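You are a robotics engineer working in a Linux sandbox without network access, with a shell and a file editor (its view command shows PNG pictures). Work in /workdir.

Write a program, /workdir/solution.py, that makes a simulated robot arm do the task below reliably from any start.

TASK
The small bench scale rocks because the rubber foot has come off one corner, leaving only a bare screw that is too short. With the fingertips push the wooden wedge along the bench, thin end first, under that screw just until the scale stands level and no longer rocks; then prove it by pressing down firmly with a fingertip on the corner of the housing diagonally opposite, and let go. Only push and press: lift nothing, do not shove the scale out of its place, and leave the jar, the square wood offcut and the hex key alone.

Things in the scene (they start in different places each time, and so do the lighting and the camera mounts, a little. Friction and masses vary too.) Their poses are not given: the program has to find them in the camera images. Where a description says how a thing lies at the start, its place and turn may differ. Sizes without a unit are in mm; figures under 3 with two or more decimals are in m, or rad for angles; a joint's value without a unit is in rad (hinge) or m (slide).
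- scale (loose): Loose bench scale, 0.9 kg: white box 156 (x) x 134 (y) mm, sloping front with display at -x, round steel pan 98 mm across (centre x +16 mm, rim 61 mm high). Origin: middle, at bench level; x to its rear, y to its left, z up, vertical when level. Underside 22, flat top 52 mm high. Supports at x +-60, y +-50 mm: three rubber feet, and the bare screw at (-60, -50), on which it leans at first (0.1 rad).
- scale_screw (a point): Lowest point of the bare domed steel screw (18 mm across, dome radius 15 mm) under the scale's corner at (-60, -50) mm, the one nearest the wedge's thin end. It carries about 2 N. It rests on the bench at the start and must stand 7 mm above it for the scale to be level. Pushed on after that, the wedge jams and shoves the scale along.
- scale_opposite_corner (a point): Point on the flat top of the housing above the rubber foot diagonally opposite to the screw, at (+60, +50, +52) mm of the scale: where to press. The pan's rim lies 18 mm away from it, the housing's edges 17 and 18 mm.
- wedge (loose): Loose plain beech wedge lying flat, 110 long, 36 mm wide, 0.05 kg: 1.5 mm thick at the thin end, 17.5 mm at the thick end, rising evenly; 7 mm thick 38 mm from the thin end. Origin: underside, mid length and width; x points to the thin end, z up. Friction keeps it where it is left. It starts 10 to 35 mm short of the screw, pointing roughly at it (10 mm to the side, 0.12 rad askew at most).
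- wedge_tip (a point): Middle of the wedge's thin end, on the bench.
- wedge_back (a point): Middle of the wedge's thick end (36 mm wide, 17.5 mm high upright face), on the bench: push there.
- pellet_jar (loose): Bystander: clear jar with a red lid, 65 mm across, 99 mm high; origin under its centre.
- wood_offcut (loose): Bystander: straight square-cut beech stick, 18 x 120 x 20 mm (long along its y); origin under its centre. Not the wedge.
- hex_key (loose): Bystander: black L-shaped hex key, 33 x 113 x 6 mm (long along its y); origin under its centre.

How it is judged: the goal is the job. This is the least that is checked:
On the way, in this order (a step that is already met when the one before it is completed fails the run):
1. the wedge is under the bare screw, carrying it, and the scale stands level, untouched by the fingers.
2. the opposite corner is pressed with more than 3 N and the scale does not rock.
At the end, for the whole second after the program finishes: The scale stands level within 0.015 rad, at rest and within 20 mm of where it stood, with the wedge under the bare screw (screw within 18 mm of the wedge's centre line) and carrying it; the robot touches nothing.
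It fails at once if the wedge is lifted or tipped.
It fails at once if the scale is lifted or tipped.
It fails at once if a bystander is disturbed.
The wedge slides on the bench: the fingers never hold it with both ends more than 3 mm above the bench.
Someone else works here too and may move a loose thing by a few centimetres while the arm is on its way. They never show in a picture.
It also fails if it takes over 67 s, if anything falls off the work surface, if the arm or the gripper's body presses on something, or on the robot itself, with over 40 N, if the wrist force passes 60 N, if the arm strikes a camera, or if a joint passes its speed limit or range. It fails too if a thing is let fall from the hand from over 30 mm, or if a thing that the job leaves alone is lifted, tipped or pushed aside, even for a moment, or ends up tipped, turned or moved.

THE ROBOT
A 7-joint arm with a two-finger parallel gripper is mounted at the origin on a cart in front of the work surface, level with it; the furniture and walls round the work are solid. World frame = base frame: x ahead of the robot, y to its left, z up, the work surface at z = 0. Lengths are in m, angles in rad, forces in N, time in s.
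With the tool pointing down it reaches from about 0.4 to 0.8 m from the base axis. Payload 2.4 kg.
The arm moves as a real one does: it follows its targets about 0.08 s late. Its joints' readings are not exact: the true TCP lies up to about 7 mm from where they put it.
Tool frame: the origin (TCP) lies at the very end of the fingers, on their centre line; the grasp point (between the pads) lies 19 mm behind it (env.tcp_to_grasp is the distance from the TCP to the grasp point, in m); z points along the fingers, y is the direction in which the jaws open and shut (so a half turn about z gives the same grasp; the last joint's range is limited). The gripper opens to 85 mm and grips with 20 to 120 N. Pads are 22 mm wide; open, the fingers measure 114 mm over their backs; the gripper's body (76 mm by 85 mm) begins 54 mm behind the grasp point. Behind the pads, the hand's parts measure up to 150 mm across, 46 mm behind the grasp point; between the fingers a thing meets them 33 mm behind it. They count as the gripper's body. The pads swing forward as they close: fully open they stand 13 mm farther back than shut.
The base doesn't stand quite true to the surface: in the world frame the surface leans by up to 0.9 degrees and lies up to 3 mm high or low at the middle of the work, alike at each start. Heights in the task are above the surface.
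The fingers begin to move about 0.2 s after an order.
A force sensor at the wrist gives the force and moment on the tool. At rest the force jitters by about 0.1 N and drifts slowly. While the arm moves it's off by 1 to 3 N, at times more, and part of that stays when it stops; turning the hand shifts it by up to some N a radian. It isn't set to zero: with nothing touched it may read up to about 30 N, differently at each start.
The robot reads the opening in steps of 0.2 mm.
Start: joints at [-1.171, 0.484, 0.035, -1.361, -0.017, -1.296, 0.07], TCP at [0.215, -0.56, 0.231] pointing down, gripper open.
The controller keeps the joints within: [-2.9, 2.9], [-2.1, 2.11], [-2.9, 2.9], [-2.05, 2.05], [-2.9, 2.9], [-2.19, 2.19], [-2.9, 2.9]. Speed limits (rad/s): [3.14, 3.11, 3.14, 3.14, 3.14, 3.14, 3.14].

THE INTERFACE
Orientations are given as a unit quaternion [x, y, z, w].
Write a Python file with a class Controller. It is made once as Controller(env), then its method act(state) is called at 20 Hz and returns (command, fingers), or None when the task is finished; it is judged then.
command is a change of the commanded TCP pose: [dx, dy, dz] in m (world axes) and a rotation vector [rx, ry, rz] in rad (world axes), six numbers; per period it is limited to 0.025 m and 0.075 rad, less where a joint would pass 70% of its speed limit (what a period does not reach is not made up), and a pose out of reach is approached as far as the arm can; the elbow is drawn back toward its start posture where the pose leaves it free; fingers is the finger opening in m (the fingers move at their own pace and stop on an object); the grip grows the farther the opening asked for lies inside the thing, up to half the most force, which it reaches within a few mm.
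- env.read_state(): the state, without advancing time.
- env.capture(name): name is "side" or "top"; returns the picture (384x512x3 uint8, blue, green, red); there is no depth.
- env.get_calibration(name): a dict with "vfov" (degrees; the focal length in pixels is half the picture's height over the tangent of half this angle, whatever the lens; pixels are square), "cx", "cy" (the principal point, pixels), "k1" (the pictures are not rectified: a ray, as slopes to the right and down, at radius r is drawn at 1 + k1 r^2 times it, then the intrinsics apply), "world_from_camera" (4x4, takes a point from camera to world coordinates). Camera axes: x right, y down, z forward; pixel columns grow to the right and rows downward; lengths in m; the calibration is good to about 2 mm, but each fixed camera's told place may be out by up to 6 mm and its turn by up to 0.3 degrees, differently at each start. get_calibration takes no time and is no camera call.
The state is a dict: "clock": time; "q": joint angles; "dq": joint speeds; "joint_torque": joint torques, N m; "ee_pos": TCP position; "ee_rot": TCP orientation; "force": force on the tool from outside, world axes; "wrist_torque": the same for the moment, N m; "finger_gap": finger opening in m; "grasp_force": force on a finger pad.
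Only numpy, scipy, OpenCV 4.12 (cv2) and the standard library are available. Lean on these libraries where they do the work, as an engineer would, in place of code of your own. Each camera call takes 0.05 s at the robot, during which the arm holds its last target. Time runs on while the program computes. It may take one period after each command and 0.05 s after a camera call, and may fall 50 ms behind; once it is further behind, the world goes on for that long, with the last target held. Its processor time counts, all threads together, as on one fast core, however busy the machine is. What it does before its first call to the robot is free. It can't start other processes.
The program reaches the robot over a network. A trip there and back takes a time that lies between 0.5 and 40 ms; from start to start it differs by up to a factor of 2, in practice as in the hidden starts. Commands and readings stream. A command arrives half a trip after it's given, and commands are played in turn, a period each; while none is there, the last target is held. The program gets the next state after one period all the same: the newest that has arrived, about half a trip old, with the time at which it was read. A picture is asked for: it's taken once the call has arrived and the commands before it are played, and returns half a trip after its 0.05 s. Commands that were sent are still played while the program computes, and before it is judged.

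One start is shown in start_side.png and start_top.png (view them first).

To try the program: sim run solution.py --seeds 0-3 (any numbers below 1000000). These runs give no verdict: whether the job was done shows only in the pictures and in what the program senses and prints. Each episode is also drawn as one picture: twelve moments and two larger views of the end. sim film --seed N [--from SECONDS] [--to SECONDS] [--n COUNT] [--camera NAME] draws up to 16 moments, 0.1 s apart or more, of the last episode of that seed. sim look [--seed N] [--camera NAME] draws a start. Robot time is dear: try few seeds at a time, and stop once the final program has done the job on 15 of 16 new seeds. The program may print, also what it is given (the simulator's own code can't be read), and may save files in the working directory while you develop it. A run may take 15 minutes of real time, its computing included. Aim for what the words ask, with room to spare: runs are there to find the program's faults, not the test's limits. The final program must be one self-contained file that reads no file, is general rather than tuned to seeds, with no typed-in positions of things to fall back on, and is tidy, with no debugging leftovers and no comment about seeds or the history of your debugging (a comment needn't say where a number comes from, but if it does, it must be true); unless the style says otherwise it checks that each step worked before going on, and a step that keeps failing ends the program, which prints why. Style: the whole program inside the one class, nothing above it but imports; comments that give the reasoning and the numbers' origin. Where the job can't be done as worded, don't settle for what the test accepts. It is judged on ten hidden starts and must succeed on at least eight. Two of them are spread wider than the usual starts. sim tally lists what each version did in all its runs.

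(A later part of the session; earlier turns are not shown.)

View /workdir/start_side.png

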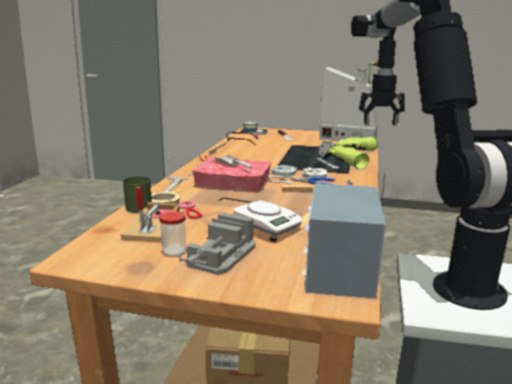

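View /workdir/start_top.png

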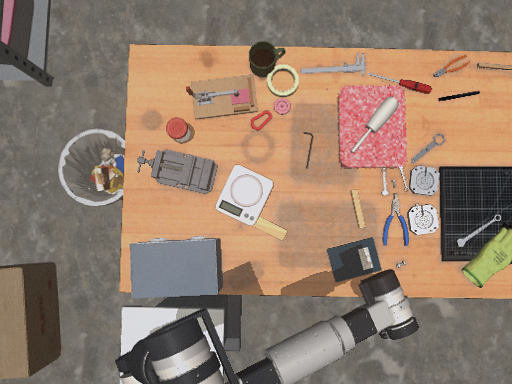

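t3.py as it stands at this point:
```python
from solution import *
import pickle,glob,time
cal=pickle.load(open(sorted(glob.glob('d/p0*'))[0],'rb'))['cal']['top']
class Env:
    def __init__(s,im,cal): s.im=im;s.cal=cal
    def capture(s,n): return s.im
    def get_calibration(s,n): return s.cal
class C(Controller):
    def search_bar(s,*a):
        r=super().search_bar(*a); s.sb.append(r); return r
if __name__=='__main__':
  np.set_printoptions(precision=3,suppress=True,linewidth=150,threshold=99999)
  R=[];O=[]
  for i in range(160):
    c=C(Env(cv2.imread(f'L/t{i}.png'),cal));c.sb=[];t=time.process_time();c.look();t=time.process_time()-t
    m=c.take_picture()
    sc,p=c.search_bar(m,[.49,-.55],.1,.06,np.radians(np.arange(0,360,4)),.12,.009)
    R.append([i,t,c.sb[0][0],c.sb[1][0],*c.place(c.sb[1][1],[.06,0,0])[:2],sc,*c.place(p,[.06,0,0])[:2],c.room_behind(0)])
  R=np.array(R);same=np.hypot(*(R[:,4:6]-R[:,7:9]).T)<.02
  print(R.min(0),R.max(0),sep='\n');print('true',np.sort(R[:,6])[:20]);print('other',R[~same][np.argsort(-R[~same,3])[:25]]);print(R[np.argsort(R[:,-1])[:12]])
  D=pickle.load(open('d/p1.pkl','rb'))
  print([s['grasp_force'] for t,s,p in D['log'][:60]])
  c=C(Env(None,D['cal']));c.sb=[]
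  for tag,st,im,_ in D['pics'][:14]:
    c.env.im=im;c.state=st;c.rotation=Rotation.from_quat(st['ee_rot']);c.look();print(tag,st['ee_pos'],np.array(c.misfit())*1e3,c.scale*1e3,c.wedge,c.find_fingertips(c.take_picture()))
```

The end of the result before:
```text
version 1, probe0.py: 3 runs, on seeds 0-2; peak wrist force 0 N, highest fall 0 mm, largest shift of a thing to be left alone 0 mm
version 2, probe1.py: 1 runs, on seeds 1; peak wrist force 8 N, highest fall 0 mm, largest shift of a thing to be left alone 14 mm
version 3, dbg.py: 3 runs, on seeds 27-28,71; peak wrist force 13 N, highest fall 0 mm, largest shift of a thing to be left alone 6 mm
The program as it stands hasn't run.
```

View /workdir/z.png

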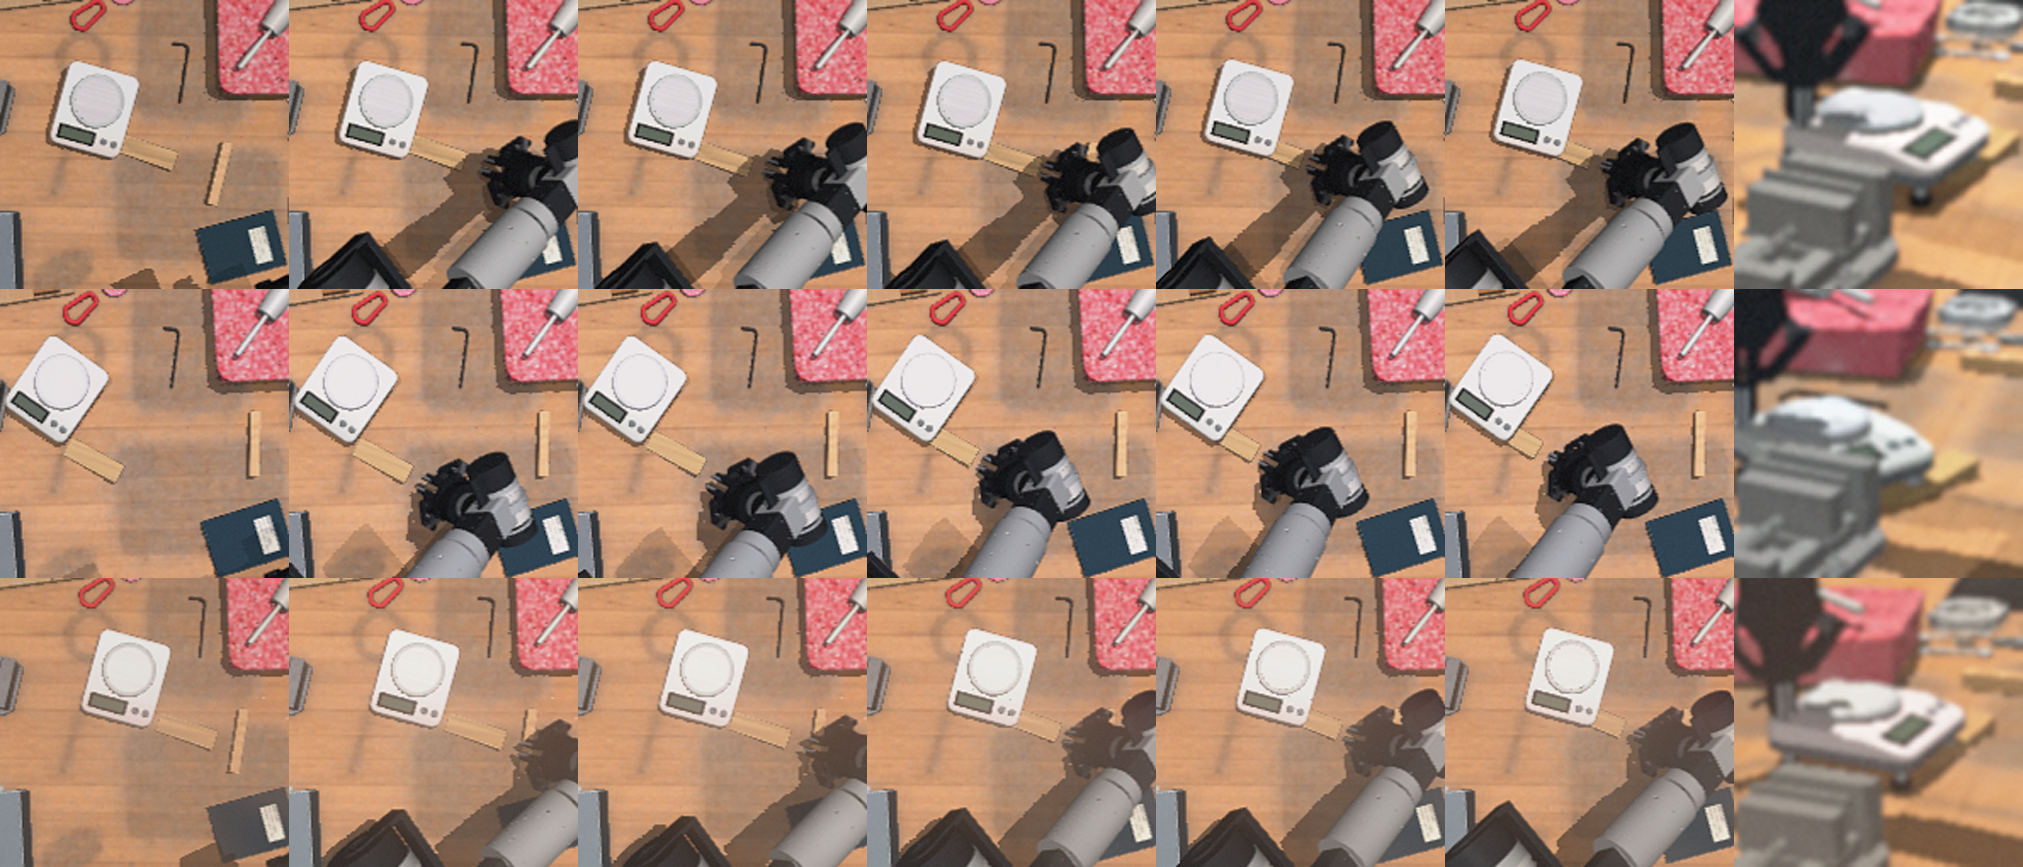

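```bash
cd /workdir; sim film --seed 71 --from 0 --to 33 --n 2 --camera top;sim film --seed 27 --from 0 --to 33 --n 2 --camera top; sim film --seed 28 --from 0 --to 42 --n 2 --camera top; python3 - <<'E'
import cv2,glob,os,numpy as np
F=sorted(glob.glob('pics/film*'),key=os.path.getmtime)[-3:];O=[]
for f in F:
    a=cv2.imread(f);print(f,a.shape);w=a.shape[1]//2
    O.append(np.hstack([a,cv2.absdiff(a[:,:w],a[:,w:2*w]).clip(0,63)*4]))
cv2.imwrite('z.png',np.vstack(O))
# haze: darkest pixels near the work
R=[]
for i in range(160):
    a=cv2.imread(f'L/t{i}.png')[140:290,230:400].reshape(-1,3).astype(float);d=a[np.argsort(a.sum(1))[:15]].mean(0);R.append([i,*d,np.log((d[0]+2)/(d[2]+2))])
R=np.array(R);np.set_printoptions(precision=2,suppress=True);print(R[np.argsort(-R[:,3])[:12]])
E
```

View /workdir/z.png

```text
picture: /workdir/pics/part_0_71.png
picture: /workdir/pics/part_1_27.png
picture: /workdir/pics/part_2_28.png
pics/film_6_27.png (1125, 1200, 3)
pics/film_6_28.png (1125, 1200, 3)
pics/film_7_71.png (1125, 1200, 3)
[[ 71.    40.27  46.2   55.87  -0.31]
 [ 25.    39.47  40.53  47.27  -0.17]
 [ 83.    34.2   38.53  47.    -0.3 ]
 [ 34.    33.    37.6   46.93  -0.34]
 [100.    33.07  38.07  46.4   -0.32]
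 [ 86.    33.2   37.47  45.93  -0.31]
 [138.    33.47  36.33  44.73  -0.28]
 [ 15.    31.27  35.33  42.53  -0.29]
 [125.    27.33  33.    41.87  -0.4 ]
 [122.    27.13  31.2   39.87  -0.36]
 [ 42.    32.2   33.87  39.8   -0.2 ]
 [ 79.    28.67  32.    39.53  -0.3 ]]
```

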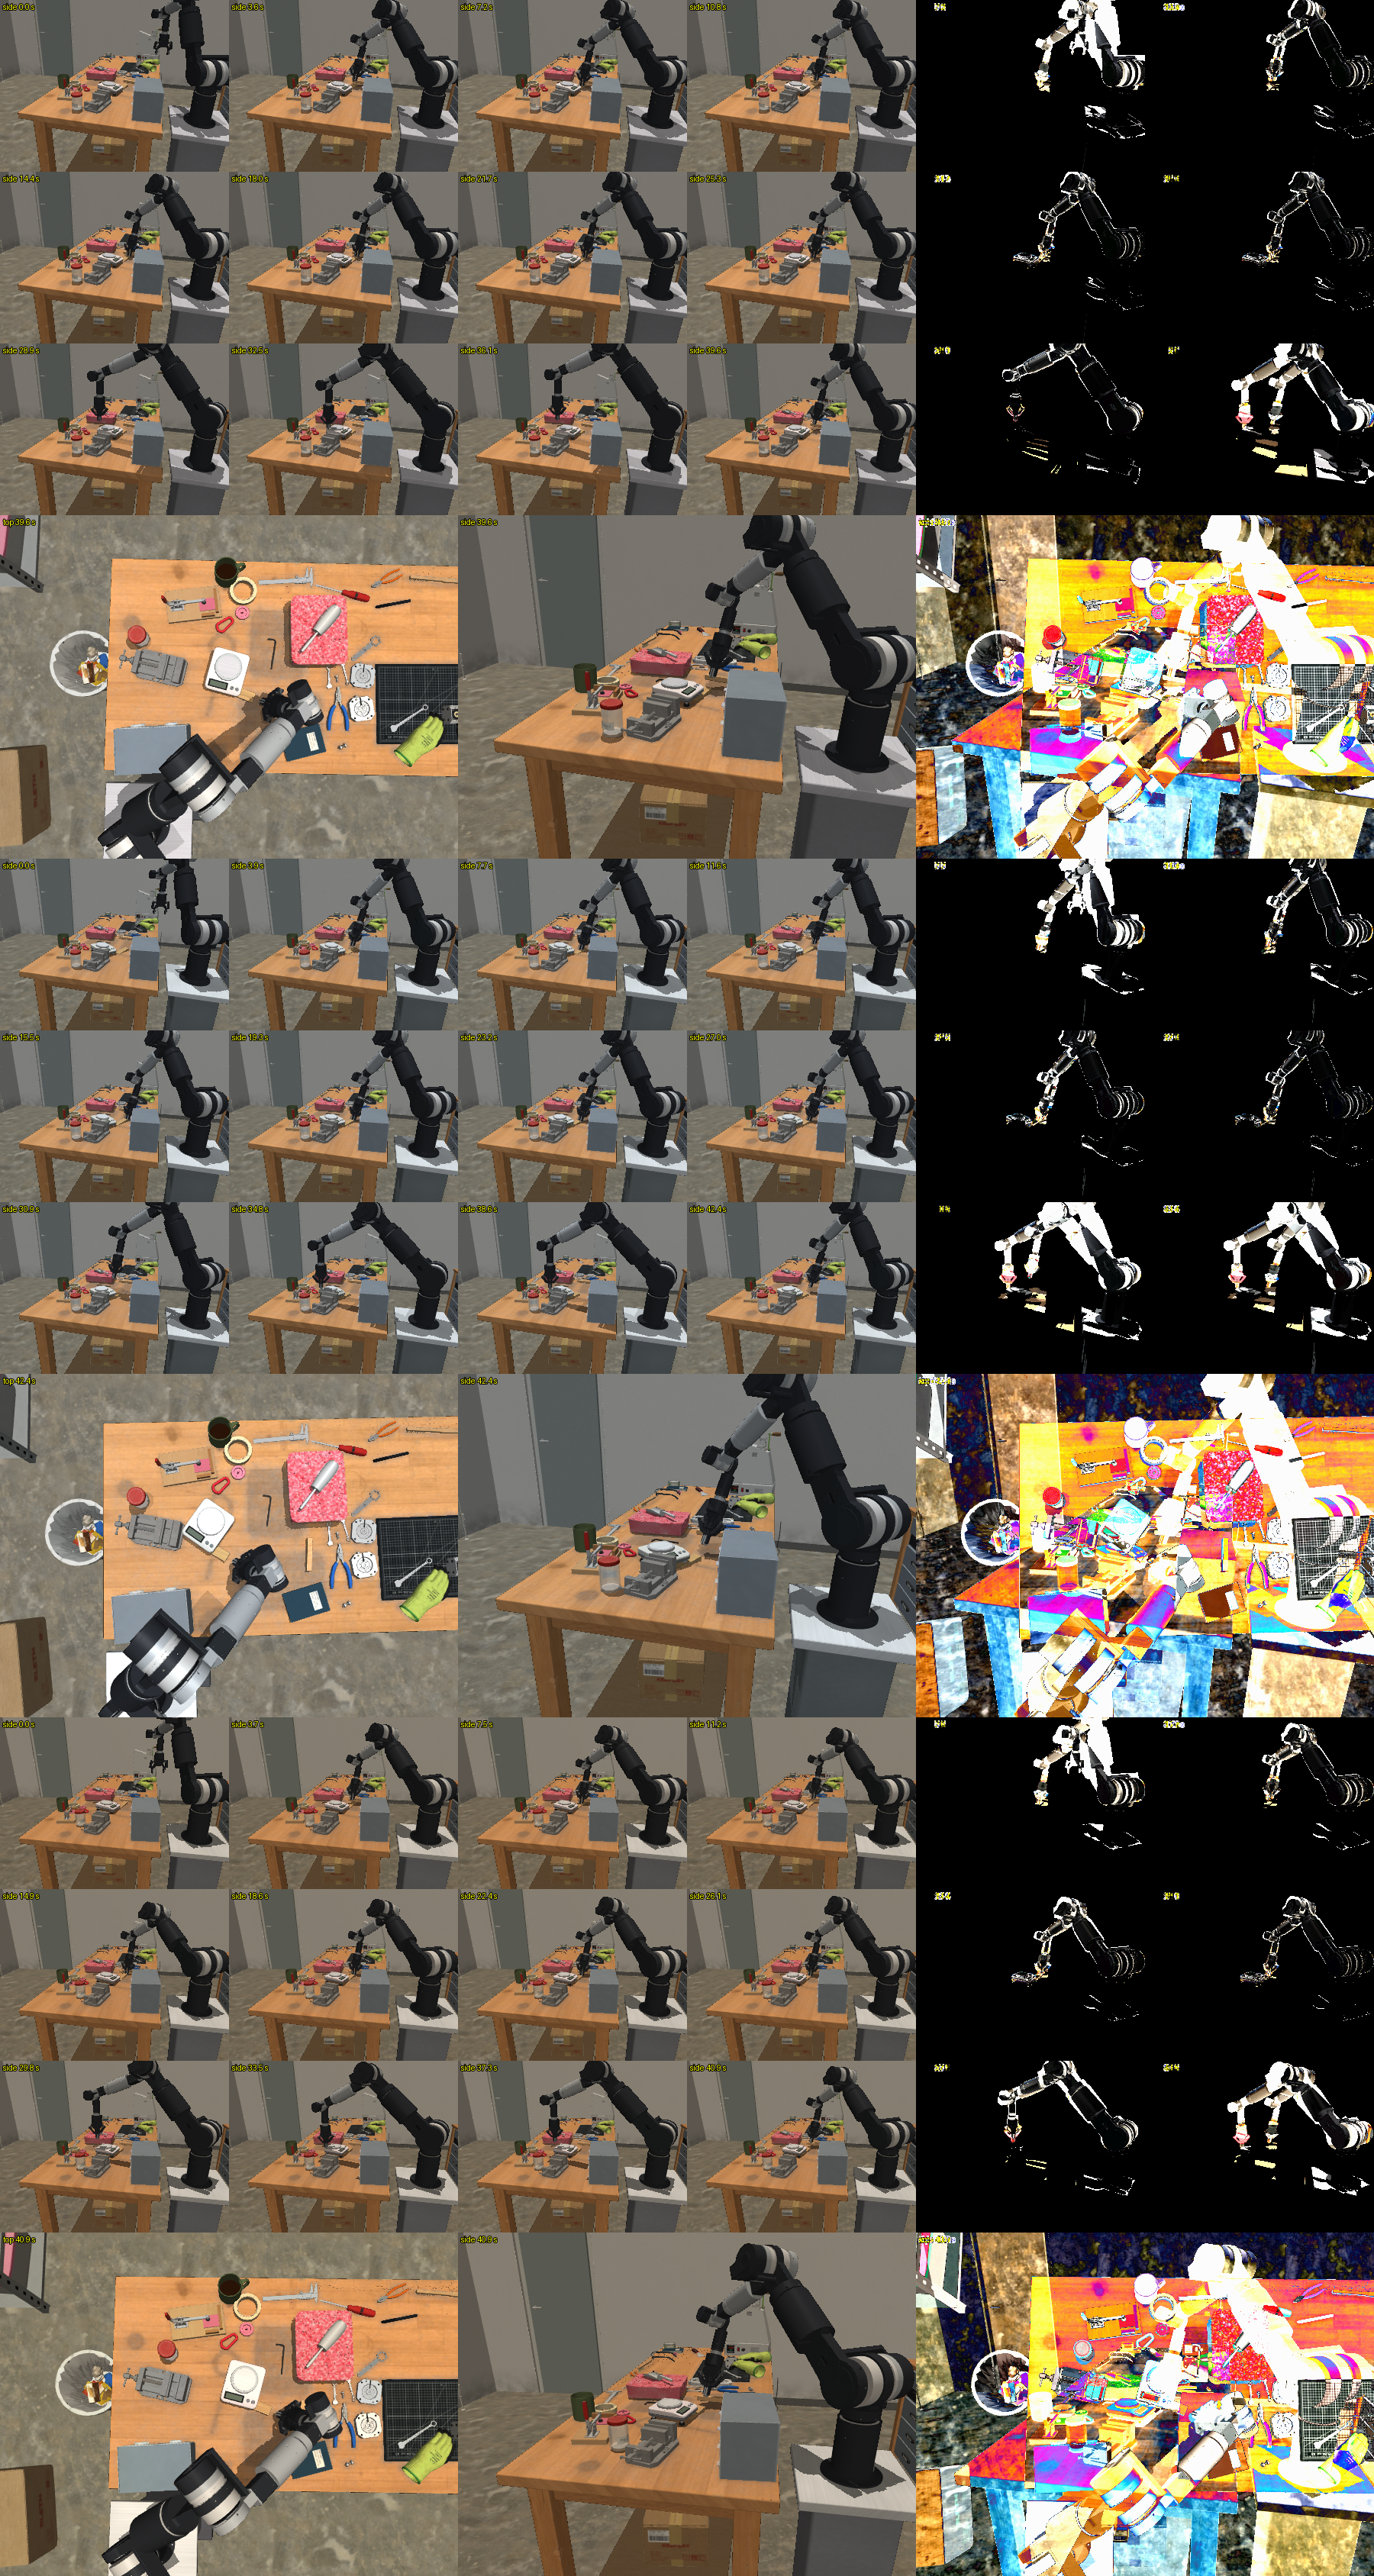

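```bash
cd /workdir; python3 - <<'E'
import cv2,glob,os,numpy as np,pickle
O=[]
for f in sorted(glob.glob('pics/part*')):
    a=cv2.imread(f);w=a.shape[1]//2;print(a.shape)
    O.append(np.hstack([a,cv2.absdiff(a[:,:w],a[:,w:2*w]).clip(0,63)*4]))
cv2.imwrite('z.png',np.vstack(O))
from t3 import *
T=[]
for n in(433167,415832,411111):
    D=pickle.load(open(f'd/r_{n}.pkl','rb'));c=C(Env(None,D['cal']))
    for tag,st,im in D['pics'][1:-1]:
        c.env.im=im;c.state=st;c.rotation=Rotation.from_quat(st['ee_rot']);print(n,tag,c.find_fingertips(c.take_picture()))
    tag,st,c.env.im=D['pics'][2];m=c.take_picture();z=Rotation.from_quat(st['ee_rot']).apply([0,0,1]);f,l=c.axes(np.arctan2(z[1],z[0]))
    a,b=np.meshgrid(np.arange(-50,50,.25)*1e-3,np.arange(-50,50,.25)*1e-3)
    P=st['ee_pos']+[0,0,.005]+a[...,None]*f+b[...,None]*l
    g=c.sample(m['grey'],P);print(np.percentile(g,[10,30,50,70,90]))
    T.append(np.hstack([np.clip(x,0,255) for x in((g+.8)*280,c.not_wood(m,P)*255,np.exp(c.sample(m['light'],P)),(c.sample(m['yellow'],P)+.1)*1200)]))
cv2.imwrite('z2.png',np.vstack(T).astype('u1'))
E
```

View /workdir/z.png

View /workdir/z2.png

```text
(450, 1200, 3)
(450, 1200, 3)
(450, 1200, 3)
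433167  [ 0.00208756 -0.00963806 -0.        ]
433167  [ 0.00161269 -0.00948152 -0.        ]
433167  [ 0.00221856 -0.00916941 -0.        ]
433167  [ 0.00208991 -0.00963755 -0.        ]
433167  [ 0.00206996 -0.00964185 -0.        ]
433167  [ 0.00189658 -0.00967745 -0.        ]
[-0.54685972 -0.51072543 -0.46973526 -0.26053244  0.11637394]
415832  [-0.00148249  0.00143256  0.        ]
415832  [-0.00216545  0.00124933  0.        ]
415832  [-0.0016604   0.00211969  0.        ]
415832  [-0.00072194  0.00273474  0.        ]
415832  [-0.00165238  0.00212594  0.        ]
415832  [-0.00213817  0.00129546  0.        ]
415832  [-0.00239179  0.00088281  0.        ]
[-0.46522323 -0.37481668 -0.32989973  0.07130792  0.1366136 ]
411111  [-0.00651394 -0.00517866  0.        ]
411111  [-0.00682636 -0.00454432  0.        ]
411111  [-0.0065288  -0.00515992  0.        ]
411111  [-0.00635177 -0.00470692  0.        ]
411111  [-0.00619806 -0.00422304  0.        ]
411111  [-0.00628375 -0.00409444  0.        ]
411111  [-0.0063526 -0.0039868  0.       ]
[-0.52737527 -0.48094879 -0.45161666 -0.40782076 -0.36179678]
```

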